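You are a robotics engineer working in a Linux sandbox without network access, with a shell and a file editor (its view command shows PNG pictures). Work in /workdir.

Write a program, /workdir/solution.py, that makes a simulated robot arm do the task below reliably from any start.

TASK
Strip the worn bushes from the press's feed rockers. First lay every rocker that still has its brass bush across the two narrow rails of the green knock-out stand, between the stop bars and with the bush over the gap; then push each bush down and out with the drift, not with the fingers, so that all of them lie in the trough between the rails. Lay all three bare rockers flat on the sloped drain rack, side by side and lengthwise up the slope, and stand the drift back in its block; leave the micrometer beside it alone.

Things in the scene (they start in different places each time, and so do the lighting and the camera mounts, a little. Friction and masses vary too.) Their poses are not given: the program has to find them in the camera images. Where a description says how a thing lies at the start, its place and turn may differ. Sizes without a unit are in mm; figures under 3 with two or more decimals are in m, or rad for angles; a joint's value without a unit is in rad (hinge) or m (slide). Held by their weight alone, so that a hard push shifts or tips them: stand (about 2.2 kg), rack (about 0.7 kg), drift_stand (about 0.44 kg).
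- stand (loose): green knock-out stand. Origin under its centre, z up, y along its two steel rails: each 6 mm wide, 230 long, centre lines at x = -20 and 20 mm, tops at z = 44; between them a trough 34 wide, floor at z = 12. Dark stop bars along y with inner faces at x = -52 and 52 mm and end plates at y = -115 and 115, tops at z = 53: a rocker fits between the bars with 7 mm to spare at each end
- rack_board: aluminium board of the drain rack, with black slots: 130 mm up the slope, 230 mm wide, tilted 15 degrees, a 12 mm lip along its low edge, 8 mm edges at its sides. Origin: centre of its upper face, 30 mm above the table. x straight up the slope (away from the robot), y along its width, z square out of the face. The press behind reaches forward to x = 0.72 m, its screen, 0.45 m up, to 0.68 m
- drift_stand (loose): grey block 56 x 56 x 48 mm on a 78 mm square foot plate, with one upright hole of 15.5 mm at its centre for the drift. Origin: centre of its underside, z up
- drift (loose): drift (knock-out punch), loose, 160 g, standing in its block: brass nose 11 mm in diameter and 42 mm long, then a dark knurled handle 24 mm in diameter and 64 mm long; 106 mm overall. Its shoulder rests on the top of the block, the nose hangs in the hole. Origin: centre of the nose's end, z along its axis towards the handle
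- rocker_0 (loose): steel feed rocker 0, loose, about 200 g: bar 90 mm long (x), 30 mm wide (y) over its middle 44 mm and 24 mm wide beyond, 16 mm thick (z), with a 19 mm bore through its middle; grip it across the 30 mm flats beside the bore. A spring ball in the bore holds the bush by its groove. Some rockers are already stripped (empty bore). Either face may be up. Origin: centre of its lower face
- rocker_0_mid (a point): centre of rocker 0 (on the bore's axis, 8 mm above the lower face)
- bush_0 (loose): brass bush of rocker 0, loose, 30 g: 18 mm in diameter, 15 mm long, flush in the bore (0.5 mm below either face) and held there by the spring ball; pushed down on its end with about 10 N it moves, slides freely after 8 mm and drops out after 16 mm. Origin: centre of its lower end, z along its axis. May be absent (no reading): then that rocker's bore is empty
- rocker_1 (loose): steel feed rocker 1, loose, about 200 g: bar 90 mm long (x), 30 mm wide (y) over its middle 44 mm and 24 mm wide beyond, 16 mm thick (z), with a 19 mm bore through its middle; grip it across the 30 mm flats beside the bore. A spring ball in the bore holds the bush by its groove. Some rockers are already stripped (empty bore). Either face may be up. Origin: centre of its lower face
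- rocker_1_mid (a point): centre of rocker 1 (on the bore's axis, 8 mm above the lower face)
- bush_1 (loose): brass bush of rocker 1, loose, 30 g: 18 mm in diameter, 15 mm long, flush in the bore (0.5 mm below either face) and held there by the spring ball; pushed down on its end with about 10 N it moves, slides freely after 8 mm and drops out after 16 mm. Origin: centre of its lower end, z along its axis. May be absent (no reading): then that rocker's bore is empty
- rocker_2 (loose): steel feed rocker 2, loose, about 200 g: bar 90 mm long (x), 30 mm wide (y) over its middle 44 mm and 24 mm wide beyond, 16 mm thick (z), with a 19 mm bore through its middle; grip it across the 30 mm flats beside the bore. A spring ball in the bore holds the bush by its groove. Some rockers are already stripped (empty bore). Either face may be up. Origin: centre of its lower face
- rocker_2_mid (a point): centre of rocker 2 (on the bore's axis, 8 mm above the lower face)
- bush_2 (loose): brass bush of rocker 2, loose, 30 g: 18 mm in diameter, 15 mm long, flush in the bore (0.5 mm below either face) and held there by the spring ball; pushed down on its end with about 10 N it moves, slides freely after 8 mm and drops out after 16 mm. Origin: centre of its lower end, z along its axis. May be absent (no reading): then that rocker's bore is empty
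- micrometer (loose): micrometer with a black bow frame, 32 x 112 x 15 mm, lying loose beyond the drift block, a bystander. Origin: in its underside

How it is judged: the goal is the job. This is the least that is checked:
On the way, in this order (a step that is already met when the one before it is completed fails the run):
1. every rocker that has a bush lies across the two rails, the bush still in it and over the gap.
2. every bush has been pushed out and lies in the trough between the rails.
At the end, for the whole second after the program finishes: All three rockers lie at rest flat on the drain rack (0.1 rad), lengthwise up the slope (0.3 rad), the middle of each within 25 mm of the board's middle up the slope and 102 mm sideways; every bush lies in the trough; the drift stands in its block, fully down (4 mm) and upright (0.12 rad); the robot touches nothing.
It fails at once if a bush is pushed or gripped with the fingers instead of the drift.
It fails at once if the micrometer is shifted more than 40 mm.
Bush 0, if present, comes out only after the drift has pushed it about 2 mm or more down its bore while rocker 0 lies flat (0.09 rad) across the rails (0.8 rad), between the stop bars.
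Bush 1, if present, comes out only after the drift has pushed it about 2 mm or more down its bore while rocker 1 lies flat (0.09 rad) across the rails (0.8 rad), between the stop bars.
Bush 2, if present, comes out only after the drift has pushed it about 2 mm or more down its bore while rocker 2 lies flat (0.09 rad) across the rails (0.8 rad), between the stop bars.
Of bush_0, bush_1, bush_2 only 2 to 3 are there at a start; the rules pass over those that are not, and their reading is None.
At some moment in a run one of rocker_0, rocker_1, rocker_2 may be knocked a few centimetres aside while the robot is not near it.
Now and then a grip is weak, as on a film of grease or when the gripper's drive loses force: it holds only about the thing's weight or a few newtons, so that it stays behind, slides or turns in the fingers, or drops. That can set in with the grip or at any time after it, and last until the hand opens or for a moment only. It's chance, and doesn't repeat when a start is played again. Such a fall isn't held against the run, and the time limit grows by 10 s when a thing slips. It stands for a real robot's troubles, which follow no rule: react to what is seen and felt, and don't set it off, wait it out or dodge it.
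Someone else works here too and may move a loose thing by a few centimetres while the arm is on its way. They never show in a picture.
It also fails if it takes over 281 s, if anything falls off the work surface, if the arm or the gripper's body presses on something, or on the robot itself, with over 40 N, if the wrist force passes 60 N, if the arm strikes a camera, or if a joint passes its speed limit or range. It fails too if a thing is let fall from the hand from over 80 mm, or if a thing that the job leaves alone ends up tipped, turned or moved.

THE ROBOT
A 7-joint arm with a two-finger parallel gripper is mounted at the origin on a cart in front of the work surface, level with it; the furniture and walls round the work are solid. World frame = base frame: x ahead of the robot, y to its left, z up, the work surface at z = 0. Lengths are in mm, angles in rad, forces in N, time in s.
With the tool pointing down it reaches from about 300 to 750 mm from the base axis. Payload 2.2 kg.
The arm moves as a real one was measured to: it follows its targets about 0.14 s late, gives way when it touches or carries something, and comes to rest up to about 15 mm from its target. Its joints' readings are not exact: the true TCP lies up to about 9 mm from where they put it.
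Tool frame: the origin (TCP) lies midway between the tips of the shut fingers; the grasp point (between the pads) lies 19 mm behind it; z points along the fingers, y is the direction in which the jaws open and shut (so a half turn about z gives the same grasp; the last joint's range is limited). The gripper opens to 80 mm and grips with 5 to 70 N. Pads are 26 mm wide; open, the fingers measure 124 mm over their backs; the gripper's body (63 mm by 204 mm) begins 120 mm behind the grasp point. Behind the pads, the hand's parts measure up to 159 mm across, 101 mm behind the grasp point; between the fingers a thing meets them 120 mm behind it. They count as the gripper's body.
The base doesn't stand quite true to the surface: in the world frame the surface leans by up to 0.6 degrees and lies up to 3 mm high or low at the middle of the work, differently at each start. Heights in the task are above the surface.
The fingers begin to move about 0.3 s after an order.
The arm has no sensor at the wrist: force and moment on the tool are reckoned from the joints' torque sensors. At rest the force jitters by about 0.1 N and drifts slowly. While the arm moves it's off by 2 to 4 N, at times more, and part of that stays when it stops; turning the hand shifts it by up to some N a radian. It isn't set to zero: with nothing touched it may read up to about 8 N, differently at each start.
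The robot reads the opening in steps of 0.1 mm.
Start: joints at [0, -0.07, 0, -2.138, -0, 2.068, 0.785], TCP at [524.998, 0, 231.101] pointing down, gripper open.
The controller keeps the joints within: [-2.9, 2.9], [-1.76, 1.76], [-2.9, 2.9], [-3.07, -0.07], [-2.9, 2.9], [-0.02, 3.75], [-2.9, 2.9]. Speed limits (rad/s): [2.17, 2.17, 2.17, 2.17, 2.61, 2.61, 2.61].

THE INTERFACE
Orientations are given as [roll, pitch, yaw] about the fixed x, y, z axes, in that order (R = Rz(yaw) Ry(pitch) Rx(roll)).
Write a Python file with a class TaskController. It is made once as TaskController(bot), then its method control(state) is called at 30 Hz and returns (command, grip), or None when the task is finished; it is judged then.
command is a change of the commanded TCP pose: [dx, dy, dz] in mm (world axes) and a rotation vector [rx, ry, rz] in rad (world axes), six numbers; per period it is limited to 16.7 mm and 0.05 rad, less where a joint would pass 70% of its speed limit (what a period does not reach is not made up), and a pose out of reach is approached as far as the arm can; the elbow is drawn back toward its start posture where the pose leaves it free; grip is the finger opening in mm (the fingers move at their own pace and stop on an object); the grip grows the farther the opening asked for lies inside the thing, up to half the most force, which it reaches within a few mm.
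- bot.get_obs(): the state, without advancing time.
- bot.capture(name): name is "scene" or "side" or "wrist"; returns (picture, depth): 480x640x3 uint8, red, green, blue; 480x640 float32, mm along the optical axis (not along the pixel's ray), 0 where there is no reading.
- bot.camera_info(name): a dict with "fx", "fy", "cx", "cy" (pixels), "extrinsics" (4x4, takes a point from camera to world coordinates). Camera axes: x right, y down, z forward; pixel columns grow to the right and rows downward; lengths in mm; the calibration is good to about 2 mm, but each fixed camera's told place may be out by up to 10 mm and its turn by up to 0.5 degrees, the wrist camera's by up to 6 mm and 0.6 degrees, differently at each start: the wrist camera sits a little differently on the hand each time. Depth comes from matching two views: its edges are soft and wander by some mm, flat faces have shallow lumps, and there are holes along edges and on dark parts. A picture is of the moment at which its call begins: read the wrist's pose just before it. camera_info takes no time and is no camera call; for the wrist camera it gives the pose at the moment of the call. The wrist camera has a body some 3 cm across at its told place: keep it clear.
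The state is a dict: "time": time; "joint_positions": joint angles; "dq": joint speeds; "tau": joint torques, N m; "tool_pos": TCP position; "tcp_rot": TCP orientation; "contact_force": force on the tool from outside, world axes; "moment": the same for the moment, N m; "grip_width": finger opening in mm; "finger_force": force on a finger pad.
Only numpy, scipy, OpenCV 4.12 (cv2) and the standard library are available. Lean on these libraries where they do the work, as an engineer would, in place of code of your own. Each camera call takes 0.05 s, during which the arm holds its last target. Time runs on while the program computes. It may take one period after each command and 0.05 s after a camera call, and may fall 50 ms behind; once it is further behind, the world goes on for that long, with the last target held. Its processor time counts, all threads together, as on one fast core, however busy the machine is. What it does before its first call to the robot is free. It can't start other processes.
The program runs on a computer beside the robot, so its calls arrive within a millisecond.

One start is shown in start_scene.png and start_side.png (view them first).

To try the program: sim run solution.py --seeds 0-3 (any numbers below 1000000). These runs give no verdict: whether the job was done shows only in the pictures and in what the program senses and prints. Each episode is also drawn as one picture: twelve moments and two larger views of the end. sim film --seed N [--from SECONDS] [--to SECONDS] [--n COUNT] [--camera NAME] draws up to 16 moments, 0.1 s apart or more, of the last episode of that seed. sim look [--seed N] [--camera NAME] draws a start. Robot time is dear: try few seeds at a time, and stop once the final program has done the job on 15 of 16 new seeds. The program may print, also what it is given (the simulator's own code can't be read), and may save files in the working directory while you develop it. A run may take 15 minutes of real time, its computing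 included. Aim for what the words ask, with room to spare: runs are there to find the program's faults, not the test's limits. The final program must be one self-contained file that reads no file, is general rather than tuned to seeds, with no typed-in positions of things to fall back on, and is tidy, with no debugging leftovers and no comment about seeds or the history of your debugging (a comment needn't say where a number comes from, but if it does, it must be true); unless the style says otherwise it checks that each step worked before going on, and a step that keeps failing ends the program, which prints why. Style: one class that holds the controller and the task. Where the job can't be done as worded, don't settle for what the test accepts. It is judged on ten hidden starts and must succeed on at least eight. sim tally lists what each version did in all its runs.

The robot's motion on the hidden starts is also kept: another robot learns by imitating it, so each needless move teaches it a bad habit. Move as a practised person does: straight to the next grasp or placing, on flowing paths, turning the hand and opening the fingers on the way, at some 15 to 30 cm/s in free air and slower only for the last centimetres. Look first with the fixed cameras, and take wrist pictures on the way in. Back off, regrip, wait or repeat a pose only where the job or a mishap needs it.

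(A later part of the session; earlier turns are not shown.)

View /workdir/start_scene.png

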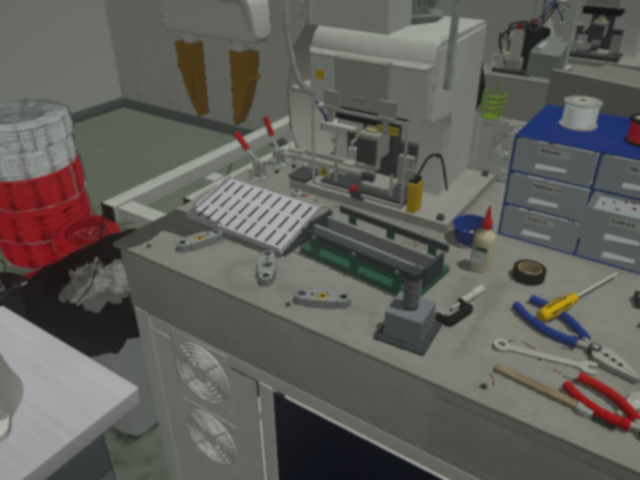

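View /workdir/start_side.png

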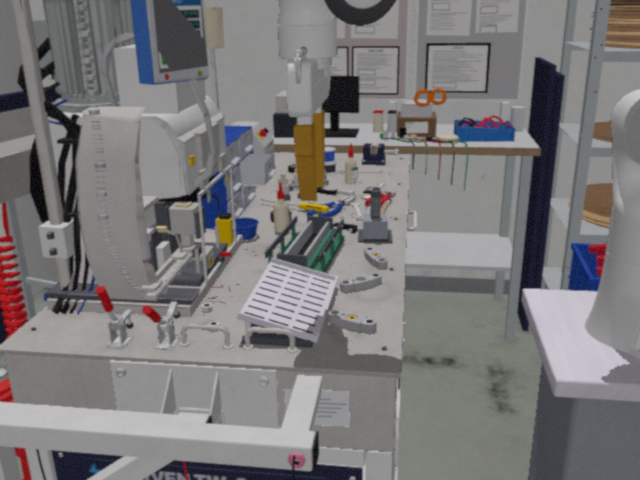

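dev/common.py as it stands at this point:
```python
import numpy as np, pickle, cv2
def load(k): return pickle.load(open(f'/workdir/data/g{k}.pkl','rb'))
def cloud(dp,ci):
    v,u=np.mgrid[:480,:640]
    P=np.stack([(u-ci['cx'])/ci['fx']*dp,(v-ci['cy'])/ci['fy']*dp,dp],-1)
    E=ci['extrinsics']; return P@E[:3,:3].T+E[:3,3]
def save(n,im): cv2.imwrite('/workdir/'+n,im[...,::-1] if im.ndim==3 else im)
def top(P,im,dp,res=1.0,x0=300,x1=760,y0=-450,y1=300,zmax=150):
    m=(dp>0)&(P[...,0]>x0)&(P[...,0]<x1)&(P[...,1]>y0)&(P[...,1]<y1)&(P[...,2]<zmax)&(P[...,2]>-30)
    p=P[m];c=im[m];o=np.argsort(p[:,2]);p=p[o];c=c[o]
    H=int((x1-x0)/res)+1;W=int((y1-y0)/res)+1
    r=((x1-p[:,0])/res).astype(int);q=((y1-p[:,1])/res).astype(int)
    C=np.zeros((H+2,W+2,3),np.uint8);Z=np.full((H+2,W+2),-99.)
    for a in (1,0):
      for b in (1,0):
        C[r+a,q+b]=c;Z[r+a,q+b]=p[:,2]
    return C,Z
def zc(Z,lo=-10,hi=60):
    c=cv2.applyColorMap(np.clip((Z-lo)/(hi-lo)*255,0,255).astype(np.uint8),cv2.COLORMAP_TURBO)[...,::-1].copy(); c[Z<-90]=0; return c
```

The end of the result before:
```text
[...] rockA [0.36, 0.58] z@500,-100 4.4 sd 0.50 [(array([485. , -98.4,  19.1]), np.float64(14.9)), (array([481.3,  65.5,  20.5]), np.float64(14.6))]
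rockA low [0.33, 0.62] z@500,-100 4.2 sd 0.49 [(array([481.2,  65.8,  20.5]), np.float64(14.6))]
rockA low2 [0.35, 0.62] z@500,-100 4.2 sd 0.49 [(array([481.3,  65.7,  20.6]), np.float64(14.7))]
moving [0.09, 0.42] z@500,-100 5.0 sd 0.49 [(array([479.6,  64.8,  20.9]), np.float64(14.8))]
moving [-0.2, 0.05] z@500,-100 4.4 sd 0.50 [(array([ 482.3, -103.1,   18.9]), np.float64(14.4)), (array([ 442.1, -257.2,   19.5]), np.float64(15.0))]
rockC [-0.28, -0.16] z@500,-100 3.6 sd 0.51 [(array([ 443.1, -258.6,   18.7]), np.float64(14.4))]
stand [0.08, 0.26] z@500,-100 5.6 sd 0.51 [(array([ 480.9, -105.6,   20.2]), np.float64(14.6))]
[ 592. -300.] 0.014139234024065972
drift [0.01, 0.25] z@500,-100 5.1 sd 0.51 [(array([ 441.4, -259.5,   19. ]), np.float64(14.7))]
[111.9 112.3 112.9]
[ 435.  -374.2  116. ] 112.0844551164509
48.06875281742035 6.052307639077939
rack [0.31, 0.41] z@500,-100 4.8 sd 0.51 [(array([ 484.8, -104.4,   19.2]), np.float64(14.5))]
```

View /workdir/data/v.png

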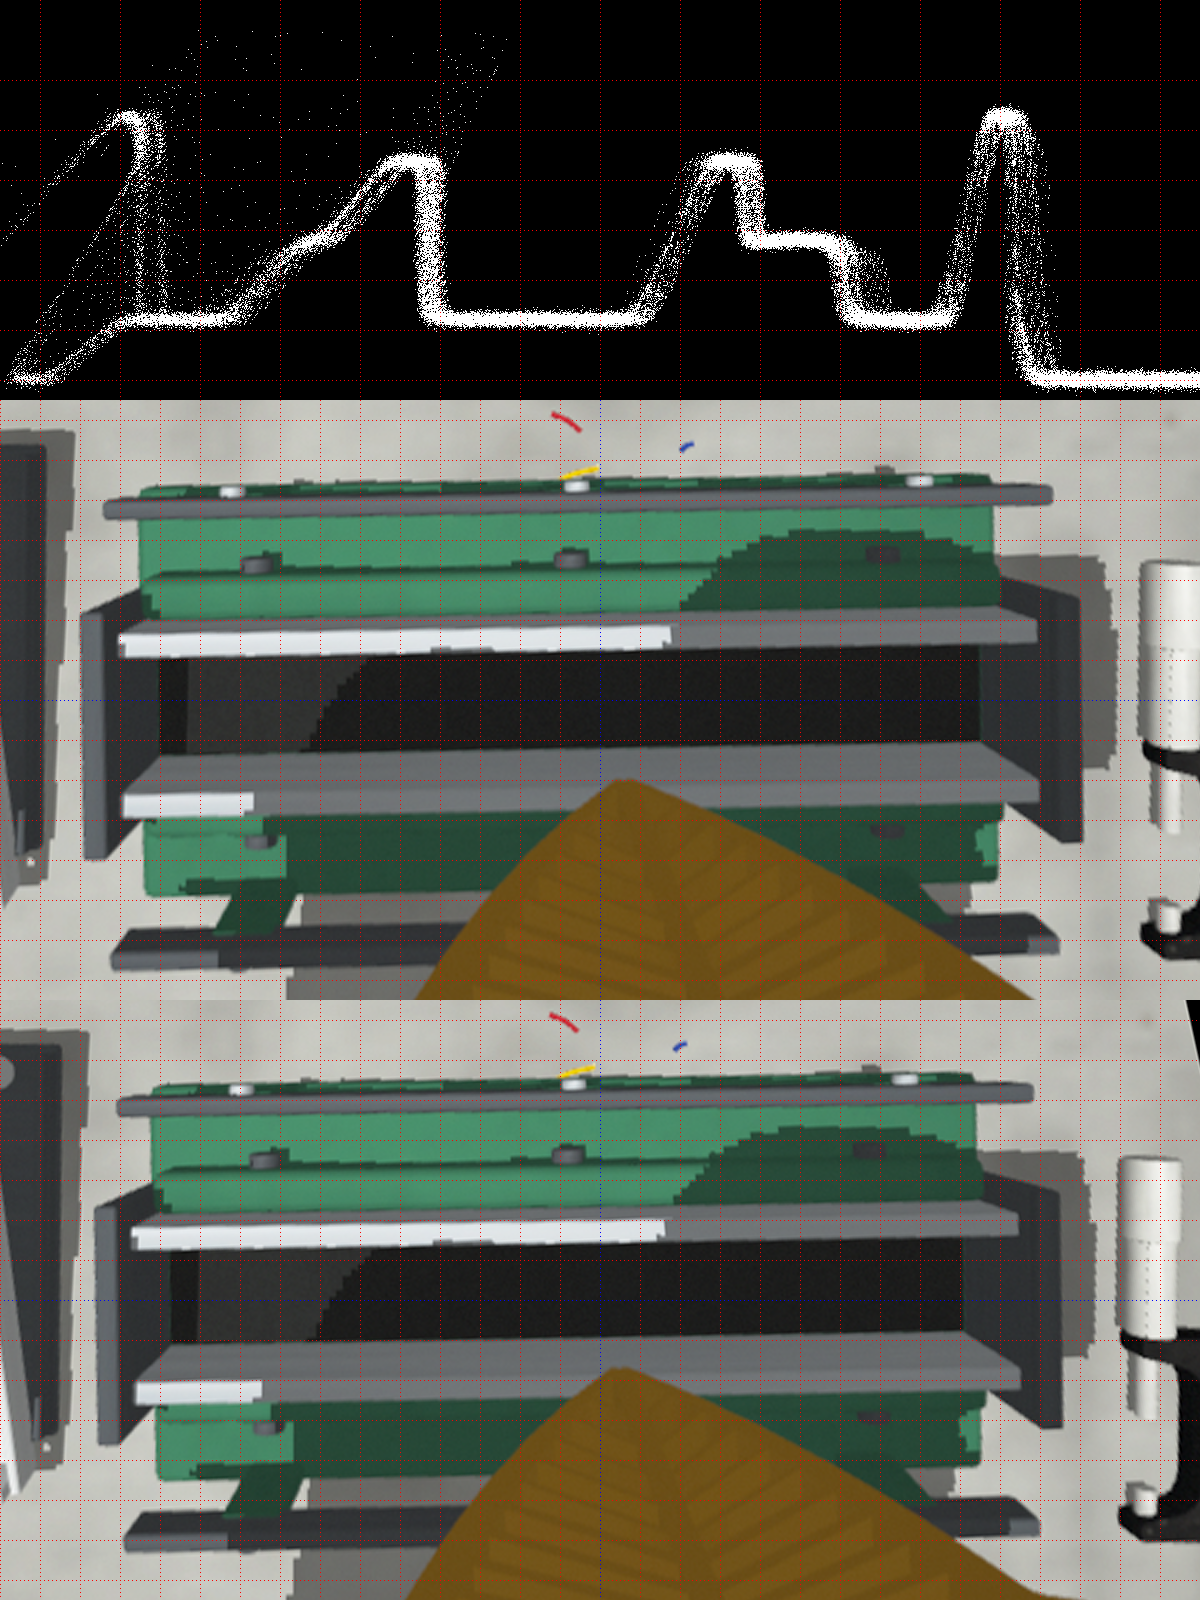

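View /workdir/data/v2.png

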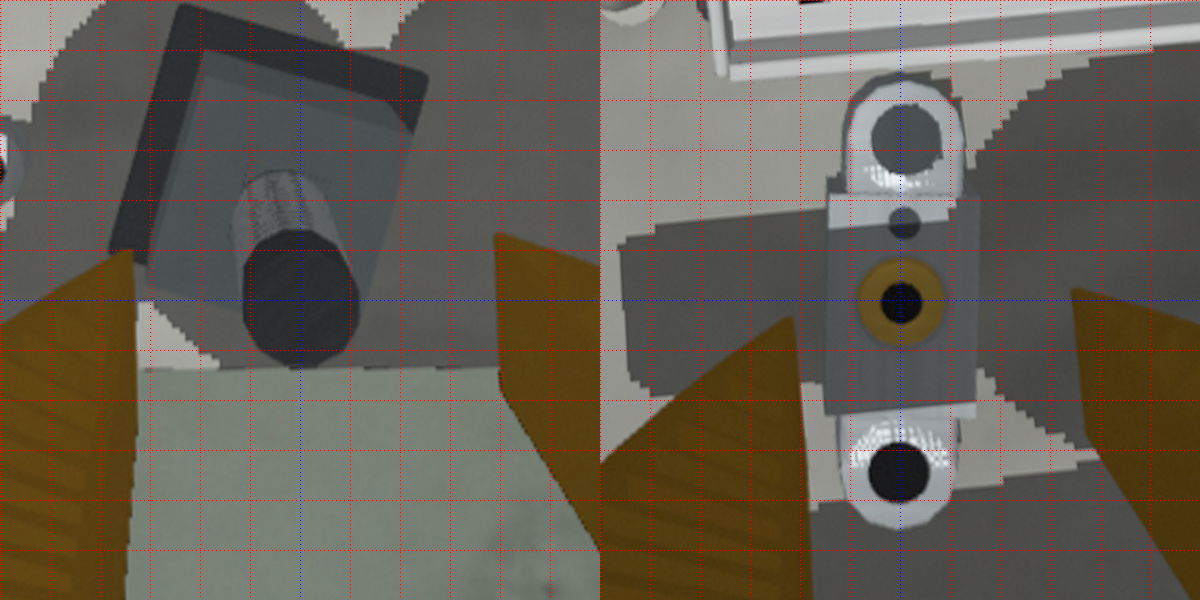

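```bash
cd /workdir/dev; cat > fit.py <<'E'
from common import *
from scipy.optimize import least_squares
np.set_printoptions(precision=3,suppress=True,linewidth=200)
log,pics=pickle.load(open('../data/e1.pkl','rb'))
L=[l for l in log if l['time']<10.9]
t=np.array([l['time'] for l in L]);C=np.array([l['cp'] for l in L]);X=np.array([l['tool_pos'] for l in L])
def sim(p,ax):
    wn,ze,d,f=p;dt=.002;T=np.arange(0,t[-1]+dt,dt)
    fine=np.arange(-1,t[-1]+1,dt);u0=C[np.clip(np.searchsorted(t,fine,'right')-1,0,None),ax];u=np.interp(T-d,fine,np.convolve(np.pad(u0,8,'edge'),np.ones(17)/17,'valid'))
    x=X[0,ax];v=0;o=[]
    for ui in u:
        v+=dt*(wn*wn*(ui-x)-2*ze*wn*v);fr=wn*wn*f*dt;v=np.sign(v)*max(abs(v)-fr,0);x+=dt*v;o.append(x)
    return np.interp(t,T,o)
for ax in range(3):
    r=least_squares(lambda p:sim(p,ax)-X[:,ax],[14,.7,.03,3],x_scale=[1,.1,.01,1],diff_step=1e-2);print(ax,r.x,np.sqrt(np.mean(r.fun**2)))
# kinematics check
def fk(q):
    T=np.eye(4)
    for a,d,al,th in zip([0,0,0,82.5,-82.5,0,88],[333,0,316,0,384,0,0],np.array([0,-1,1,1,-1,1,1])*np.pi/2,q):
        c,s,ca,sa=np.cos(th),np.sin(th),np.cos(al),np.sin(al)
        T=T@np.array([[c,-s,0,a],[s*ca,c*ca,-sa,-sa*d],[s*sa,c*sa,ca,ca*d],[0,0,0,1]])
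    return T
for l in log[::60]:
    T=fk(l['joint_positions']);print(l['joint_positions'],T[:3,:3].T@(l['tool_pos']-T[:3,3]))
print(np.abs([l['dq'] for l in log]).max(0))
E
python3 fit.py
```

```text
0 [ 4.435  0.469 -0.134  3.987] 1.1175882100040375
1 [15.12   0.654  0.078  1.715] 0.6079301010259767
2 [8.108 0.455 0.017 4.781] 2.038199648178666
[-0.    -0.069  0.    -2.137 -0.     2.068  0.785] [ -0.   -0.  312.3]
[ 0.071  0.019  0.056 -2.437 -0.     2.448  0.897] [ -0.   -0.  312.3]
[ 0.092  0.121  0.032 -2.449  0.     2.572  0.899] [ -0.   -0.  312.3]
[ 0.116  0.128  0.025 -2.448 -0.     2.572  0.912] [ -0.   -0.  312.3]
[ 0.126  0.128  0.007 -2.448 -0.     2.572  0.922] [ -0.   -0.  312.3]
[ 0.126  0.114  0.007 -2.454 -0.     2.563  0.922] [ -0.   -0.  312.3]
[-0.314  0.081 -0.201 -2.363  0.007  2.451 -1.104] [  0.   -0.  312.3]
[-0.329  0.41  -0.16  -1.774  0.067  2.185  0.181] [ -0.   -0.  312.3]
[-0.543  0.19  -0.167 -2.011  0.047  2.186  0.024] [ -0.   -0.  312.3]
[-0.311  0.148  0.122 -2.118 -0.003  2.261  0.542] [ -0.   -0.  312.3]
[0.408 0.423 0.286 0.736 0.096 0.542 1.792]
```

```bash
cd /workdir/dev; cat > v7.py <<'E'
from common import *
np.set_printoptions(precision=2,suppress=True,linewidth=200)
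G=3.;X0,Y0,NX,NY=300,-600,150,300
def hmap(im,dp,ci):
    P=cloud(dp,ci)[dp>0];c=im[dp>0].astype(float)+1
    r=np.hypot(P[:,0],P[:,1]);m=(r>300)&(r<750)&(P[:,0]>300)&(P[:,2]>-40)&(P[:,2]<140);P=P[m];c=c[m]
    hist,e=np.histogram(P[:,2],np.arange(-30,31,2));a=np.array([0,0,e[np.argmax(np.convolve(hist,[1,1,1],'same'))]+1])
    A=np.c_[P[:,:2],np.ones(len(P))]
    for t in (6,4,3,3):
        k=abs(P[:,2]-A@a)<t;a=np.linalg.lstsq(A[k],P[k,2],rcond=None)[0]
    h=P[:,2]-A@a;i=((P[:,0]-X0)/G).astype(int);j=((P[:,1]-Y0)/G).astype(int);m=(i>=0)&(i<NX)&(j>=0)&(j<NY);idx=i[m]*NY+j[m]
    H=np.full(NX*NY,-99.);np.maximum.at(H,idx,h[m]);H=H.reshape(NX,NY).astype('f4');W=(H>-90).astype('f4')
    w=cv2.GaussianBlur(W,(0,0),1);H=cv2.GaussianBlur(H*W,(0,0),1)/np.maximum(w,1e-3)
    return H,(w>.1),a
rows=[]
for k in range(12):
    d=load(k);o=[];S=0;N=0
    for n in ('scene','side'):
        H,W,a=hmap(*d[n]);o.append(zc(np.where(W,H,-99),-5,55)[::-1,::-1]);S=S+H*W;N=N+W*1.
    o.append(zc(np.where(N>0,S/np.maximum(N,1),-99),-5,55)[::-1,::-1])
    rows.append(np.hstack(o))
save('data/v.png',np.hstack([np.vstack(rows[:6]),np.vstack(rows[6:])]))
E
python3 v7.py
```

View /workdir/data/v.png

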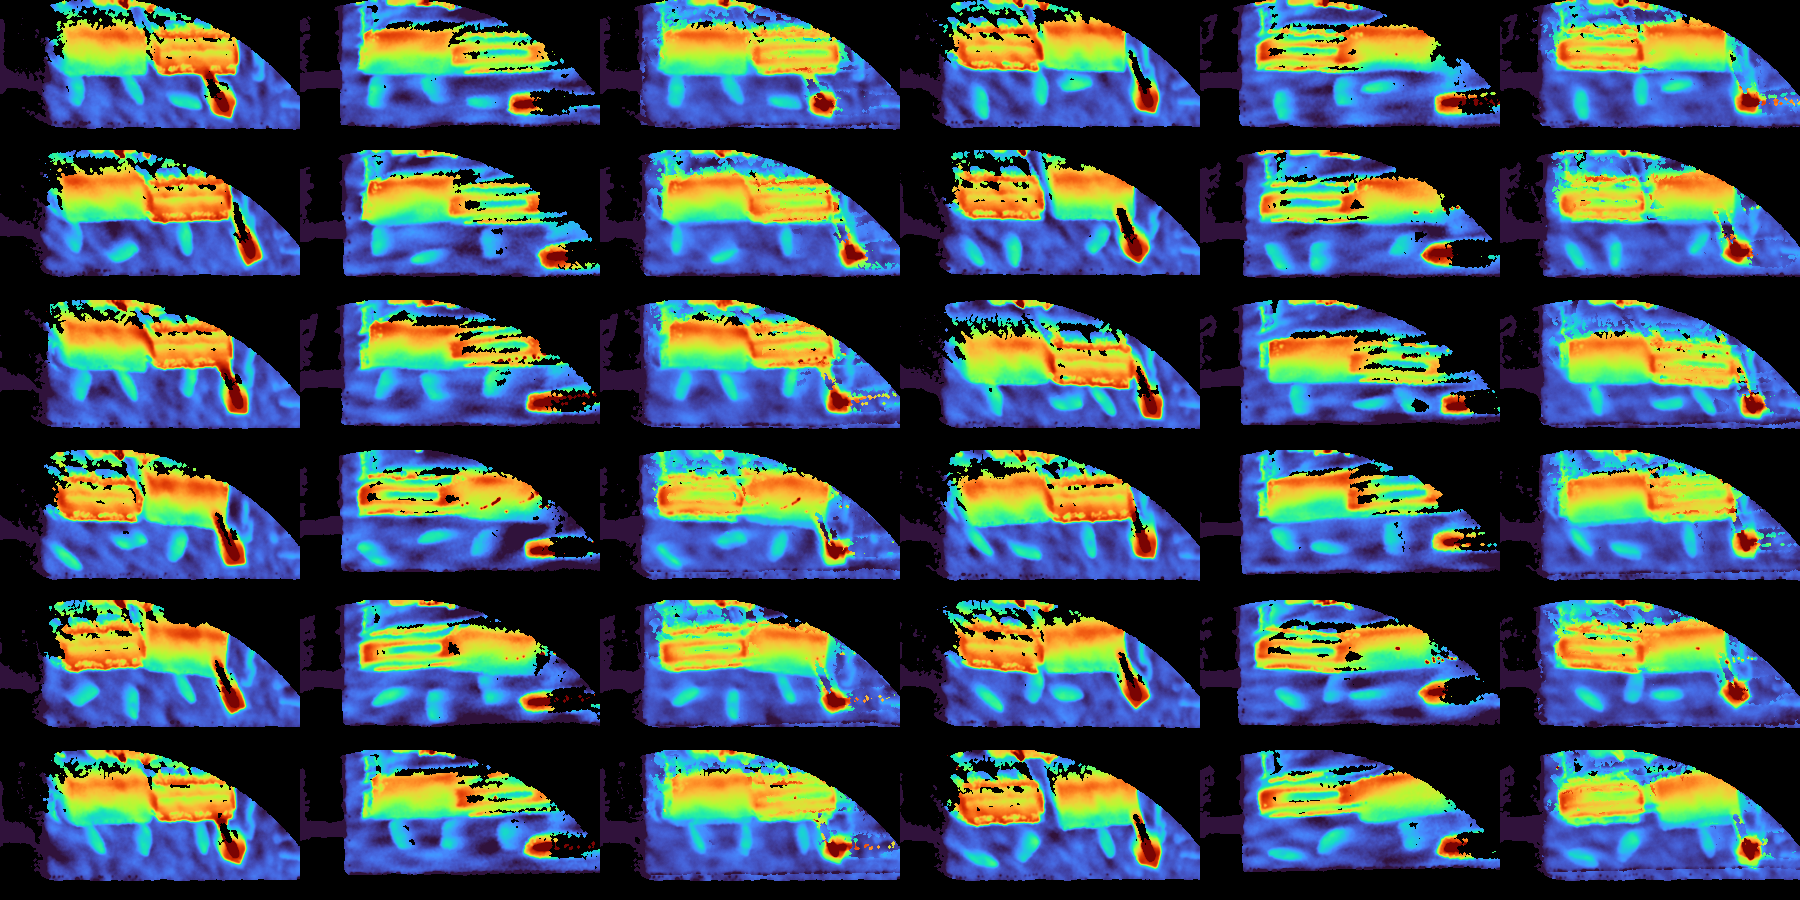

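```bash
cd /workdir/dev; cat > head.py <<'E'
"""Knock the bushes out of the feed rockers and lay the bare rockers on the drain rack.

The fixed cameras give the rough layout; the wrist camera, calibrated on the fingertips,
measures each target on the way in. All frames have z up, the hand's too (it is the tool
frame turned half round its x axis). Lengths are in mm, angles in rad, times in s.
"""
from collections import deque
from types import SimpleNamespace

import cv2
import numpy as np
from scipy.spatial.transform import Rotation

# Parts. A rocker's frame is the centre of its upper face, the drift's the end of its nose.
ROCKER_WIDTH, ROCKER_THICK = 30.0, 16.0
RAIL_TOP, BAR_TOP = 44.0, 53.0
RACK_HEIGHT, RACK_TILT = 30.0, np.radians(15.0)
BLOCK_TOP = 48.0
DRIFT_LENGTH, NOSE_LENGTH, HANDLE_RADIUS, NOSE_RADIUS = 106.0, 42.0, 12.0, 5.5
TIP_HALF_WIDTH = 12.8

# Flat faces by which things are recognised: half sizes in x and y, then (height, outline).
FACES = {
    "rocker": (45, 15, [(0.0, lambda x, y: ((abs(x) < 22) & (abs(y) < 15))
                         | (np.hypot(np.maximum(abs(x) - 33, 0), y) < 12))]),
    "stand": (57, 121, [(RAIL_TOP, lambda x, y: (abs(abs(x) - 20) < 3) & (abs(y) < 115)),
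                        (BAR_TOP, lambda x, y: ((abs(abs(x) - 54.5) < 2.5) & (abs(y) < 115))
                         | ((abs(abs(y) - 118) < 3) & (abs(x) < 31)))]),
    "rack": (65, 115, [(0.0, lambda x, y: (abs(x) < 65) & (abs(y) < 115))]),
    "block": (28, 28, [(BLOCK_TOP, lambda x, y: (abs(x) < 28) & (abs(y) < 28))]),
    "drift": (12, 12, [(DRIFT_LENGTH, lambda x, y: np.hypot(x, y) < HANDLE_RADIUS)]),
}
FACE_TOLERANCE = 2.5
REACH_MIN, REACH_MAX = 300.0, 750.0
MAP_STEP = 4.0

E
cat > percep.py <<'E'
    # ------------------------------------------------------------------ geometry

    @staticmethod
    def frame(x=0.0, y=0.0, z=0.0, roll=0.0, pitch=0.0, yaw=0.0):
        cr, cp, cy = np.cos([roll, pitch, yaw])
        sr, sp, sy = np.sin([roll, pitch, yaw])
        return np.array([[cy * cp, cy * sp * sr - sy * cr, cy * sp * cr + sy * sr, x],
                         [sy * cp, sy * sp * sr + cy * cr, sy * sp * cr - cy * sr, y],
                         [-sp, cp * sr, cp * cr, z],
                         [0.0, 0.0, 0.0, 1.0]])

    @staticmethod
    def coords(frame):
        """[x, y, z, roll, pitch, yaw] of a frame."""
        return np.r_[frame[:3, 3], Rotation.from_matrix(frame[:3, :3]).as_euler("xyz")]

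    @classmethod
    def relative(cls, base, frame):
        return cls.coords(np.linalg.inv(base) @ frame)

    @staticmethod
    def local(frame, points):
        return (points - frame[:3, 3]) @ frame[:3, :3]

    @staticmethod
    def grid(half_x, half_y, step):
        nx, ny = int(np.ceil(half_x / step)), int(np.ceil(half_y / step))
        return np.mgrid[-nx:nx + 1, -ny:ny + 1] * step

    @classmethod
    def fit_plane(cls, frame, points, bands):
        """The frame, shifted along its z and tilted onto the points near its xy plane."""
        p = cls.local(frame, points)
        design = np.c_[p[:, :2], np.ones(len(p))]
        plane = np.zeros(3)
        for band in bands:
            near = abs(p[:, 2] - design @ plane) < band
            if near.sum() < 30:
                return None
            plane = np.linalg.lstsq(design[near], p[near, 2], rcond=None)[0]
        return frame @ cls.frame(z=plane[2], roll=np.arctan(plane[1]), pitch=-np.arctan(plane[0]))

    @classmethod
    def onto(cls, plane, frame, height=0.0):
        """The frame laid flat at a height over a plane."""
        x, y, _, _, _, yaw = cls.relative(plane, frame)
        return plane @ cls.frame(x, y, height, yaw=yaw)

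    # ------------------------------------------------------------------ pictures

    def capture(self, name, stride):
        """A picture with its camera pose and a thinned point cloud."""
        state, info = self.bot.get_obs(), self.bot.camera_info(name)
        rgb, depth = self.bot.capture(name)
        lens = np.array([[info["fx"], 0, info["cx"]], [0, info["fy"], info["cy"]], [0, 0, 1.0]])
        view = SimpleNamespace(rgb=rgb, depth=depth, lens=lens, camera=np.array(info["extrinsics"]),
                               hand=self.hand_frame(state))
        if name == "wrist":
            if self.held is None and state["grip_width"] > 40:
                self.calibrate(view, state["grip_width"])
            if self.camera_shifts:
                view.camera[:3, 3] += view.hand[:3, :3] @ np.median(self.camera_shifts, axis=0)
        v, u = np.nonzero(depth[::stride, ::stride] > 0)
        v, u = v * stride, u * stride
        rays = np.c_[(u - info["cx"]) / info["fx"], (v - info["cy"]) / info["fy"], np.ones(len(u))]
        view.points = (rays * depth[v, u, None]) @ view.camera[:3, :3].T + view.camera[:3, 3]
        view.table = self.find_table(view)
        return view

    @staticmethod
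    def yellow(rgb):
        """Where a picture shows brass, or the fingers."""
        red, green, blue = cv2.split(rgb.astype(np.float32))
        return (red - blue > 0.33 * red + 1) & (green > 0.55 * red) & (green < 1.05 * red)

    def calibrate(self, view, opening):
        """Measure where the wrist camera really sits from the fingertips' front corners."""
        top, bottom = 235, 400
        depth = view.depth[top:bottom]
        close = cv2.dilate(((depth > 0) & (depth < 215)).astype(np.uint8), np.ones((9, 9), np.uint8))
        mask = self.yellow(view.rgb[top:bottom]).astype(np.uint8) & close
        count, labels, stats, _ = cv2.connectedComponentsWithStats(mask)
        if count < 3:
            return
        fingers = sorted(np.argsort(stats[1:, cv2.CC_STAT_AREA])[-2:] + 1, key=lambda i: stats[i, 0])
        mount = np.linalg.inv(view.hand) @ view.camera
        lhs, rhs = [], []
        for side, label in zip((1, -1), fingers):
            first = stats[label, cv2.CC_STAT_TOP]
            if first == 0 or stats[label, cv2.CC_STAT_HEIGHT] < 60:
                return
            rows = np.arange(4, 46)
            inward = (labels[first + rows] == label) * (1000 + side * np.arange(labels.shape[1]))
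            column = np.polyval(np.polyfit(rows, inward.argmax(axis=1) + 0.5 * side, 1), -0.5)
            ray = mount[:3, :3] @ np.linalg.solve(view.lens, [column, top + first - 0.5, 1.0])
            across = np.eye(3) - np.outer(ray, ray) / (ray @ ray)
            lhs.append(across)
            rhs.append(across @ (np.array([TIP_HALF_WIDTH, side * opening / 2, 0]) - mount[:3, 3]))
        shift, misfit = np.linalg.lstsq(np.vstack(lhs), np.hstack(rhs), rcond=None)[:2]
        if abs(shift).max() < 9 and misfit.sum() < 1.0:
            self.camera_shifts.append(shift)

    def find_table(self, view):
        points = view.points[::3]
        radius = np.hypot(points[:, 0], points[:, 1])
        points = points[(radius > REACH_MIN) & (radius < REACH_MAX) & (points[:, 0] > REACH_MIN)]
        counts, edges = np.histogram(points[:, 2], np.arange(-22.0, 23.0, 2.0))
        level = edges[np.convolve(counts, [1, 1, 1], "same").argmax()] + 1
        table = self.fit_plane(self.frame(z=level), points, (5.0, 3.0, 2.0, 2.0))
        return table if table is not None and table[2, 2] > np.cos(0.04) else self.table

    def section(self, view, frame, half_x, half_y, step, colour=False):
        """For a grid on the frame's xy plane: how high above the plane the surface is that the
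        camera sees in the direction of each cell (NaN without a reading)."""
        nx, ny = int(np.ceil(half_x / step)), int(np.ceil(half_y / step))
        seen = np.linalg.inv(view.camera) @ frame
        warp = view.lens @ seen[:3, [0, 1, 3]] @ [[0, step, -nx * step], [step, 0, -ny * step], [0, 0, 1]]
        size, flags = (2 * ny + 1, 2 * nx + 1), cv2.WARP_INVERSE_MAP
        depth = cv2.warpPerspective(view.depth, warp, size, flags=flags | cv2.INTER_NEAREST)
        row, column = np.ogrid[:size[1], :size[0]]
        to_plane = (warp[2, 0] * column + warp[2, 2]).astype(np.float32) + (warp[2, 1] * row).astype(np.float32)
        height = np.float32(-seen[:3, 2] @ seen[:3, 3]) * (1 - depth / to_plane)
        height[depth == 0] = np.nan
        if colour:
            return height, cv2.warpPerspective(view.rgb, warp, size, flags=flags | cv2.INTER_LINEAR)
        return height

    def pattern(self, name, step):
        """Per face of a thing: its height, and weights that are positive on it and negative round it."""
        if (name, step) not in self.patterns:
            half_x, half_y, faces = FACES[name]
            x, y = self.grid(half_x + 6, half_y + 6, step)
            rim = cv2.getStructuringElement(cv2.MORPH_ELLIPSE, (2 * round(5 / step) + 1,) * 2)
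            layers = []
            for height, outline in faces:
                inside = np.mean([outline(x + dx * step, y + dy * step) for dx in (-0.33, 0, 0.33)
                                  for dy in (-0.33, 0, 0.33)], axis=0, dtype=np.float32)
                weights = 2 * inside - cv2.dilate(inside, rim)
                if name in ("rocker", "block"):
                    weights[np.hypot(x, y) < 11] = 0
                layers.append((height, weights))
            self.patterns[name, step] = layers
        return self.patterns[name, step]

    def match(self, view, name, frame, reach, yaws, step, allowed=None):
        """The pose in the frame's plane at which a thing's faces agree best with the depth picture."""
        layers = self.pattern(name, step)
        x, y = self.grid(reach, reach, step)
        half_x, half_y = (np.array(layers[0][1].shape) // 2 + len(x) // 2 - 0.5) * step
        scores = []
        for yaw in yaws:
            turned = frame @ self.frame(yaw=yaw)
            score = -0.02 * np.hypot(x, y)
            for level, weights in layers:
                height = self.section(view, turned @ self.frame(z=level), half_x, half_y, step)
                evidence = (abs(height) < FACE_TOLERANCE).astype(np.float32) - (height < -FACE_TOLERANCE)
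                score += cv2.matchTemplate(evidence, weights, cv2.TM_CCORR)
            if allowed is not None:
                score[~allowed(turned[:3, 3] + x[..., None] * turned[:3, 0] + y[..., None] * turned[:3, 1])] = -1e6
            scores.append(score)
        scores = np.array(scores)
        k, i, j = np.unravel_index(scores.argmax(), scores.shape)
        yaw = np.interp(self.peak(scores.max(axis=(1, 2)), k), np.arange(len(yaws)), yaws)
        shift = (np.array([self.peak(scores[k, :, j], i), self.peak(scores[k, i], j)]) - len(x) // 2) * step
        return frame @ self.frame(yaw=yaws[k]) @ self.frame(*shift, yaw=yaw - yaws[k])

    @staticmethod
    def peak(values, i):
        """The index of a maximum, refined by a parabola."""
        if 0 < i < len(values) - 1:
            before, at, after = values[i - 1:i + 2]
            return i + 0.5 * (after - before) / max(2 * at - before - after, 1e-6)
        return float(i)

    def agreement(self, view, name, frame):
        """Shares of a thing's faces that are seen in place, of those missing, and of their rim filled."""
        step = 1.0
        seen = missing = filled = area = rim = 0
        for level, weights in self.pattern(name, step):
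            half_x, half_y = (np.array(weights.shape) // 2 - 0.5) * step
            height = self.section(view, frame @ self.frame(z=level), half_x, half_y, step)
            on, inside, around = abs(height) < FACE_TOLERANCE, weights > 0.5, weights < -0.5
            seen, area = seen + on[inside].sum(), area + inside.sum()
            missing += (height[inside] < -FACE_TOLERANCE).sum()
            filled, rim = filled + on[around].sum(), rim + (height[around] < FACE_TOLERANCE).sum()
        return seen / area, missing / max(seen + missing, 1), filled / max(rim, 1)

    # ------------------------------------------------------------------ finding things

    def find_stand(self, view, prior):
        frame = self.onto(view.table, prior)
        for reach, turn in ((6, 0.035), (60, 0.28)):
            pose = self.match(view, "stand", frame, reach, np.arange(-turn, turn + 0.01, 0.035), 2.0)
            pose = self.match(view, "stand", pose, 3, np.linspace(-0.024, 0.024, 5), 1.0)
            seen, missing, filled = self.agreement(view, "stand", pose)
            if seen > 0.22 and missing < 0.3 and filled < 0.3:
                return pose
        return None

    def find_rack(self, view, prior):
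        p = self.local(prior, view.points)
        over = (abs(p[:, 0]) < 55) & (abs(p[:, 1]) < 100)
        counts, edges = np.histogram(p[over, 2], np.arange(-16.0, 17.0, 2.0))
        level = edges[np.convolve(counts, [1, 1, 1], "same").argmax()] + 1
        board = self.fit_plane(prior @ self.frame(z=level), view.points[over], (5.0, 3.0, 1.5, 1.5))
        if board is None:
            return None
        normal = view.table[:3, :3].T @ board[:3, 2]
        if abs(np.arccos(normal[2]) - RACK_TILT) > 0.04:
            return None
        x, y, z = self.local(view.table, board[:3, 3])
        frame = view.table @ self.frame(x, y, z, pitch=-np.arccos(normal[2]), yaw=np.arctan2(-normal[1], -normal[0]))
        frame = frame @ self.frame(x=(RACK_HEIGHT - z) / np.sin(RACK_TILT))
        pose = self.match(view, "rack", frame, 50, [0.0], 2.0,
                          lambda p: abs(self.local(frame, p)[..., 0]) < 7)
        seen, missing, _ = self.agreement(view, "rack", pose)
        return pose if seen > 0.2 and missing < 0.1 else None

    def find_block(self, view, prior):
        pose = self.match(view, "block", self.onto(view.table, prior), 70, np.linspace(-0.7, 0.87, 10), 2.0)
        pose = self.match(view, "block", pose, 4, np.linspace(-0.12, 0.12, 7), 0.7)
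        seen, missing, filled = self.agreement(view, "block", pose)
        return pose if seen > 0.45 and missing < 0.12 and filled < 0.25 else None

    def fit_rocker(self, view, pose, reach=6):
        """Refine a rocker's pose, its tilt too; None unless a rocker is really there."""
        for _ in range(3):
            p = self.local(pose, view.points)
            on_face = (abs(p[:, 0]) < 42) & (abs(p[:, 1]) < 11) & (np.hypot(p[:, 0], p[:, 1]) > 12)
            level = self.fit_plane(pose, view.points[on_face], (4.0, 2.0, 1.5))
            if level is None:
                return None
            start, pose = pose, self.match(view, "rocker", level, reach, np.linspace(-0.15, 0.15, 7), 1.0)
            change = abs(self.relative(start, pose))
            if change[:2].max() < 4 and change[3:].max() < 0.1:
                break
        seen, missing, filled = self.agreement(view, "rocker", pose)
        return pose if seen > 0.55 and missing < 0.12 and filled < 0.22 else None

    def has_bush(self, view, pose):
        """Whether there is brass in a rocker's bore; None if the bore is hidden."""
        height, rgb = self.section(view, pose, 8, 8, 0.5, colour=True)
        radius = np.hypot(*self.grid(8, 8, 0.5))
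        ring = (radius > 4.5) & (radius < 8)
        if (height[ring] > 4).mean() > 0.3:
            return None
        brass = self.yellow(rgb) & (height > -ROCKER_THICK - 3) & (height < 4)
        return bool(brass[ring].mean() > 0.25)

    def height_map(self, views):
        """Heights over the table on a grid that covers the arm's reach, and where they are known."""
        shape = (int(REACH_MAX / MAP_STEP), int(2 * REACH_MAX / MAP_STEP))
        total, count = np.zeros(shape, np.float32), np.zeros(shape, np.float32)
        for view in views:
            x, y = view.points[:, 0], view.points[:, 1]
            z = self.local(view.table, view.points)[:, 2]
            keep = (x > REACH_MIN) & (np.hypot(x, y) < REACH_MAX - MAP_STEP) & (z > -12) & (z < 130)
            top = np.full(shape, -99.0, np.float32)
            cells = (x[keep] / MAP_STEP + 0.5).astype(int), ((y[keep] + REACH_MAX) / MAP_STEP + 0.5).astype(int)
            np.maximum.at(top, cells, z[keep].clip(max=55).astype(np.float32))
            known = (top > -99).astype(np.float32)
            weight = cv2.GaussianBlur(known, (0, 0), 0.8)
            total += cv2.GaussianBlur(top * known, (0, 0), 0.8) / np.maximum(weight, 1e-3) * (weight > 0.1)
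            count += weight > 0.1
        return total / np.maximum(count, 1), (count > 0).astype(np.float32)

    def match_map(self, heights, known, relief, half_x, half_y, yaws, unknown_cost):
        """Per cell of a height map, the least misfit of a relief centred there and the yaw that gives it."""
        radius = np.hypot(half_x, half_y)
        gx, gy = self.grid(radius, radius, MAP_STEP)
        misfits = []
        for yaw in yaws:
            x, y = gx * np.cos(yaw) + gy * np.sin(yaw), gy * np.cos(yaw) - gx * np.sin(yaw)
            window = ((abs(x) < half_x) & (abs(y) < half_y)).astype(np.float32)
            window /= window.sum()
            model = cv2.GaussianBlur(relief(x, y).astype(np.float32), (0, 0), 1.2)
            terms = ((known * heights ** 2 + (1 - known) * unknown_cost ** 2, window),
                     (known * heights, -2 * window * model), (known, window * model ** 2))
            misfits.append(sum(cv2.filter2D(image, -1, kernel, borderType=cv2.BORDER_REPLICATE)
                               for image, kernel in terms))
        return np.sqrt(np.maximum(np.min(misfits, axis=0), 0)), np.asarray(yaws)[np.argmin(misfits, axis=0)]

    def survey(self, views):
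        """Rough poses from the fixed cameras: rack, stand, block, and what may be rockers, best first."""
        heights, known = self.height_map(views)
        i, j, n, m = cv2.boundingRect(known.T.astype(np.uint8))
        heights, known = heights[i:i + n, j:j + m], known[i:i + n, j:j + m]
        cells = np.stack([*(np.mgrid[i:i + n, j:j + m] * MAP_STEP), 0 * heights], axis=-1) - [0, REACH_MAX, 0]
        taken = np.zeros(heights.shape, bool)

        def take(misfit, yaw, half_x, half_y):
            cell = np.unravel_index(np.where(taken, np.inf, misfit).argmin(), misfit.shape)
            pose = self.onto(self.table, self.frame(*cells[cell], yaw=yaw[cell]))
            p = abs(self.local(pose, cells))
            taken[(p[..., 0] < half_x) & (p[..., 1] < half_y)] = True
            return pose, misfit[cell]

        def box(x, y, half_x, half_y):
            return (abs(x) < half_x) & (abs(y) < half_y)

        slight, any_way = np.linspace(-0.3, 0.3, 9), np.linspace(-np.pi / 2, np.pi / 2, 18, endpoint=False)
        rack, _ = take(*self.match_map(
            heights, known, lambda x, y: box(x, y, 66, 118) * (RACK_HEIGHT + x * np.tan(RACK_TILT)),
            80, 120, slight, 14), 75, 130)
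        stand, _ = take(*self.match_map(
            heights, known, lambda x, y: box(x, y, 58, 121) * 36.0, 78, 126, slight, 14), 70, 132)
        block, _ = take(*self.match_map(
            heights, known, lambda x, y: box(x, y, 29, 29) * 52.0, 46, 46, [0.0, np.pi / 4], 25), 55, 55)
        misfit, yaw = self.match_map(heights.clip(max=13), known, lambda x, y: box(x, y, 44, 14) * 13.0,
                                     52, 28, any_way, 8)
        rockers = [take(misfit, yaw, 60, 35) for _ in range(5)]
        return rack @ self.frame(z=RACK_HEIGHT, pitch=-RACK_TILT), stand, block, rockers

E
cat > t1.py <<'E'
from common import *
import time
src=open('head.py').read()+'\nclass T:\n'+open('percep.py').read()+'''
    @classmethod
    def hand_frame(cls, state):
        return cls.frame(*state["tool_pos"], *state["tcp_rot"]) @ cls.frame(roll=np.pi)
'''
exec(src)
cv2.setNumThreads(1)
np.set_printoptions(precision=2,suppress=True,linewidth=200)
class Bot:
    def get_obs(s): return s.d['st']
    def camera_info(s,n): return s.d[n][2]
    def capture(s,n): return s.d[n][:2]
def new():
    c=T();c.bot=Bot();c.held=None;c.camera_shifts=[];c.patterns={};c.table=np.eye(4);return c
def f(p): return None if p is None else T.coords(p)[[0,1,2,5]]
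if __name__=='__main__':
  for k in range(12):
    c=new();c.bot.d=load(k);t=time.process_time()
    w=c.capture('wrist',4);c.table=w.table;t1=time.process_time()
    vs=[c.capture(n,1) for n in('scene','side')]
    rack,stand,block,rs=c.survey(vs);t2=time.process_time()
    print(k,c.camera_shifts,'%.3f %.3f'%(t1-t,t2-t1),f(block))
    r=c.find_rack(w,rack);t3=time.process_time();s=c.find_stand(w,stand);t4=time.process_time()
    print('   rack',f(rack),f(r),'stand',f(stand),f(s),'%.3f %.3f'%(t3-t2,t4-t3), s is not None and np.round(c.agreement(w,'stand',s),2))
    for p,m in rs:
        t=time.process_time()
        q=c.match(w,'rocker',p@c.frame(z=16),40,np.linspace(-1.57,1.57,16,endpoint=False),2.0);q2=c.fit_rocker(w,q)
        print('     ',f(p),'%.1f'%m,f(q2),np.round(c.agreement(w,'rocker',q if q2 is None else q2),2),q2 is not None and c.has_bush(w,q2),'%.3f'%(time.process_time()-t))
E
OPENBLAS_NUM_THREADS=1 python3 t1.py
```

```text
0 [array([ 3.17,  1.23, -1.87])] 0.026 0.716 [ 435.99 -370.02    2.51   -0.  ]
   rack [599.8  -34.25  35.79  -0.  ] [597.67 -21.73  35.75   0.01] stand [ 607.97 -166.03    4.9    -0.23] None 0.018 0.303 False
      [ 443.98 -250.02    3.4     1.4 ] 2.9 [ 448.06 -257.49   19.21    1.4 ] [0.62 0.07 0.  ] True 0.041
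      [ 475.97 -102.03    4.63    0.7 ] 4.4 [ 485.16 -103.77   20.59    0.47] [0.63 0.1  0.04] True 0.036
      [ 547.99 -478.02    2.36   -0.  ] 4.7 None [0. 0. 0.] False 0.016
      [ 431.99 -546.01    1.24   -1.4 ] 5.0 None [0. 0. 0.] False 0.016
      [443.97  69.96   5.67  -1.57] 5.1 [480.11  63.41  21.52   3.04] [0.64 0.06 0.05] True 0.037
1 [array([ 2.29, -4.33, -1.27])] 0.013 0.677 [ 436.02 -453.97    6.04    0.79]
   rack [608.11 -17.83  33.33   0.  ] [602.87 -25.66  32.92   0.05] stand [ 616.01 -149.98    3.96   -0.23] None 0.017 0.261 False
      [ 472.02 -261.98    4.97    0.17] 2.9 [ 478.65 -264.88   20.63    0.1 ] [0.72 0.09 0.02] True 0.034
      [432.01 -73.98   4.17  -1.22] 3.2 [439.7  -82.43  19.95  -1.09] [0.57 0.12 0.01] True 0.031
      [476.01  70.02   3.31  -0.  ] 3.3 [484.45  63.05  19.19  -0.08] [0.74 0.1  0.03] True 0.027
      [ 400.02 -553.97    6.64   -1.57] 4.3 None [0. 0. 0.] False 0.013
      [ 496.02 -521.97    6.18    0.87] 5.0 None [0. 0. 0.] False 0.010
2 [array([-0.43, -0.15, -2.28])] 0.012 0.778 [ 444.01 -414.     -0.46   -0.  ]
   rack [615.5  -18.03  32.51  -0.  ] [614.3  -31.54  32.1   -0.06] stand [ 623.96 -150.      2.52   -0.15] None 0.019 0.310 False
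      [487.99  50.     0.61  -0.35] 4.1 None [0.87 0.13 0.  ] False 0.040
      [ 551.98 -450.      1.17   -0.  ] 4.4 None [0. 0. 0.] False 0.016
      [479.99 -94.     0.36   0.52] 4.5 [494.84 -96.96  16.25   0.41] [0.76 0.07 0.01] True 0.041
      [ 476.   -286.      0.14   -1.57] 4.8 None [0.18 0.22 0.  ] False 0.018
      [ 432.01 -578.     -0.79   -1.57] 5.0 None [0. 0. 0.] False 0.016
3 [array([4.45, 1.04, 0.58])] 0.012 0.721 [ 447.98 -405.99    2.13    0.  ]
   rack [ 603.68 -269.86   33.06    0.  ] [ 596.79 -277.06   32.92   -0.09] stand [611.98  10.01   1.93   0.  ] None 0.016 0.300 False
      [ 463.98 -237.99    1.56   -0.35] 4.0 [ 465.59 -252.32   17.59   -0.47] [0.82 0.07 0.04] True 0.040
      [483.99 -94.     1.13  -1.4 ] 4.4 [ 481.77 -110.45   17.08   -1.39] [0.89 0.07 0.01] True 0.035
      [432.    98.    -0.21   0.87] 4.4 None [0.36 0.09 0.02] False 0.034
      [ 551.97 -441.99    3.3     0.35] 4.8 None [0. 0. 0.] False 0.015
      [ 463.97 -541.99    2.87    0.7 ] 5.1 None [0. 0. 0.] False 0.015
4 [array([-4.32,  1.48,  2.04])] 0.012 0.662 [ 443.99 -406.      0.76    0.79]
   rack [ 599.74 -270.04   32.2    -0.  ] [ 596.68 -271.75   31.96   -0.1 ] stand [ 619.98 -138.      2.54    0.15] None 0.012 0.240 False
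      [ 475.99 -262.      1.21    0.52] 3.5 None [0.5  0.13 0.04] False 0.031
      [435.99 -98.     1.11  -0.  ] 3.5 None [0.39 0.12 0.01] False 0.015
      [459.99  42.     1.49  -1.05] 4.0 [465.44  33.93  17.46  -1.1 ] [0.81 0.05 0.01] True 0.026
      [ 531.99 -450.      1.41   -0.  ] 4.1 None [0. 0. 0.] False 0.012
      [ 444.   -570.      0.54    1.22] 4.5 None [0. 0. 0.] False 0.013
5 [array([-1.58, -0.27,  3.87])] 0.008 0.596 [ 452.   -409.96    5.62    0.79]
   rack [612.02 -25.77  32.82   0.  ] [609.31 -38.97  32.74   0.05] stand [ 620.   -157.97    3.75   -0.15] None 0.014 0.222 False
      [ 484.   -309.97    4.9     0.17] 2.7 None [0.   1.   0.01] False 0.016
      [ 476.   -137.97    3.68   -0.  ] 3.2 [ 492.02 -143.66   19.51   -0.06] [0.73 0.06 0.01] True 0.027
      [472.     2.02   2.69   0.52] 3.5 None [0.86 0.13 0.02] False 0.026
      [580.   142.01   1.64  -0.  ] 4.5 None [0.23 0.72 0.18] False 0.052
      [ 424.   -533.95    6.52   -1.22] 5.0 None [0. 0. 0.] False 0.012
6 [array([ 0.03,  1.48, -4.85])] 0.010 0.613 [ 444.01 -441.99    3.98   -0.  ]
   rack [ 608.07 -265.94   33.33    0.  ] [ 607.25 -269.19   33.15   -0.04] stand [ 616.01 -133.99    3.09    0.15] None 0.012 0.222 False
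      [ 492.01 -229.99    3.52   -1.4 ] 3.7 [ 496.85 -243.34   19.32   -1.41] [0.64 0.08 0.  ] True 0.029
      [ 476.01 -121.99    3.37   -0.  ] 3.8 [ 482.44 -138.76   19.38    0.04] [0.64 0.06 0.01] True 0.027
      [436.01  54.01   3.15   0.17] 4.3 [439.63  39.88  19.26   0.15] [0.89 0.11 0.  ] True 0.025
      [ 444.01 -557.99    4.18    1.4 ] 4.9 None [0. 0. 0.] False 0.012
      [744.01  70.     2.47   0.17] 5.0 None [0. 1. 0.] False 0.012
7 [array([ 1.15, -2.11, -2.11])] 0.011 0.721 [ 443.99 -413.93    5.56    0.79]
   rack [ 607.91 -273.56   34.2     0.  ] [ 604.64 -288.01   33.91    0.02] stand [604.     2.01   0.67   0.  ] None 0.016 0.287 False
      [ 471.99 -297.95    4.15   -0.7 ] 3.3 None [0.01 0.73 0.03] False 0.020
      [432.    73.99  -0.7    0.52] 3.3 None [0.5  0.11 0.01] False 0.033
      [ 539.98 -461.92    6.42    0.  ] 3.7 None [0. 0. 0.] False 0.015
      [436.   -45.99   0.84  -0.17] 3.8 None [0.84 0.14 0.  ] False 0.033
      [ 443.98 -549.91    7.29    1.4 ] 4.3 None [0. 0. 0.] False 0.015
8 [array([ 0.15, -1.72, -1.82])] 0.012 0.677 [ 435.97 -458.      4.38    0.  ]
   rack [571.77 -17.98  35.     0.  ] [568.29 -37.72  34.91   0.01] stand [ 579.97 -158.      5.14   -0.23] None 0.015 0.269 False
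      [ 439.97 -210.      4.26   -1.4 ] 2.9 [ 442.54 -212.82   20.06   -1.49] [0.58 0.05 0.02] True 0.038
      [ 439.97 -318.      4.33    0.7 ] 3.6 None [0.37 0.35 0.3 ] False 0.063
      [ 431.97 -574.      4.43    1.22] 4.6 None [0. 0. 0.] False 0.014
      [687.96 -14.     5.76  -1.57] 4.8 None [0. 0. 0.] False 0.015
      [443.97  10.     4.15   0.17] 4.8 None [0.86 0.12 0.02] False 0.030
9 [array([-0.75,  2.23, -2.63])] 0.010 0.705 [ 475.97 -437.96    3.34    0.  ]
   rack [607.78  -5.65  29.16   0.15] [607.41 -35.74  29.41   0.09] stand [ 599.98 -289.97    2.51    0.  ] None 0.017 0.271 False
      [ 475.99 -269.98    1.33    0.17] 3.3 None [0.   0.95 0.  ] False 0.017
      [448.01 -78.01  -1.18   1.22] 3.4 [454.2  -89.36  14.91   1.33] [0.62 0.07 0.01] True 0.028
      [472.02  53.97  -2.58   0.7 ] 4.0 [483.07  41.08  13.69   0.68] [0.9  0.09 0.  ] True 0.028
      [ 475.97 -541.95    4.59    0.7 ] 5.5 None [0. 0. 0.] False 0.013
      [720.01 101.98  -1.28  -1.57] 5.5 None [0. 0. 0.] False 0.013
10 [array([ 3.18, -4.17,  2.75])] 0.010 0.558 [ 472.   -410.01    3.23    0.79]
   rack [ 607.96 -258.07   33.71   -0.  ] [ 603.32 -263.38   33.33    0.03] stand [ 604.   -126.01    3.99    0.22] None 0.009 0.191 False
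      [ 464.   -202.01    3.67   -1.57] 3.5 [ 468.48 -212.07   19.54   -1.54] [0.9  0.09 0.  ] True 0.029
      [452.    29.99   4.16   0.87] 3.9 [455.34  16.04  20.1    0.79] [0.88 0.11 0.  ] True 0.027
      [ 464.   -106.01    3.88   -1.57] 4.4 [ 487.73 -115.71   19.81   -0.3 ] [0.61 0.07 0.02] False 0.026
      [ 576.   -430.01    3.3     0.35] 4.8 None [0. 0. 0.] False 0.009
      [ 440.   -530.01    2.93   -1.4 ] 4.8 None [0. 0. 0.] False 0.009
11 [array([4.29, 1.99, 1.43])] 0.008 0.560 [ 455.93 -449.87    7.01    0.  ]
   rack [ 603.65 -281.34   35.35    0.01] None stand [600.     6.    -0.06   0.  ] None 0.014 0.256 False
      [428.03  53.95  -2.68   1.22] 3.4 [428.52  41.52  13.22   1.38] [0.63 0.1  0.01] False 0.033
      [ 471.95 -321.91    4.78    0.35] 4.0 None [0. 1. 0.] False 0.015
      [ 431.91 -549.84    8.64   -1.57] 4.8 None [0. 0. 0.] False 0.014
      [460.   -74.     0.03   0.  ] 4.9 [464.31 -93.62  16.29  -0.66] [0.88 0.06 0.01] True 0.032
      [ 511.91 -509.84    8.69    0.87] 4.9 None [0. 0. 0.] False 0.015
```

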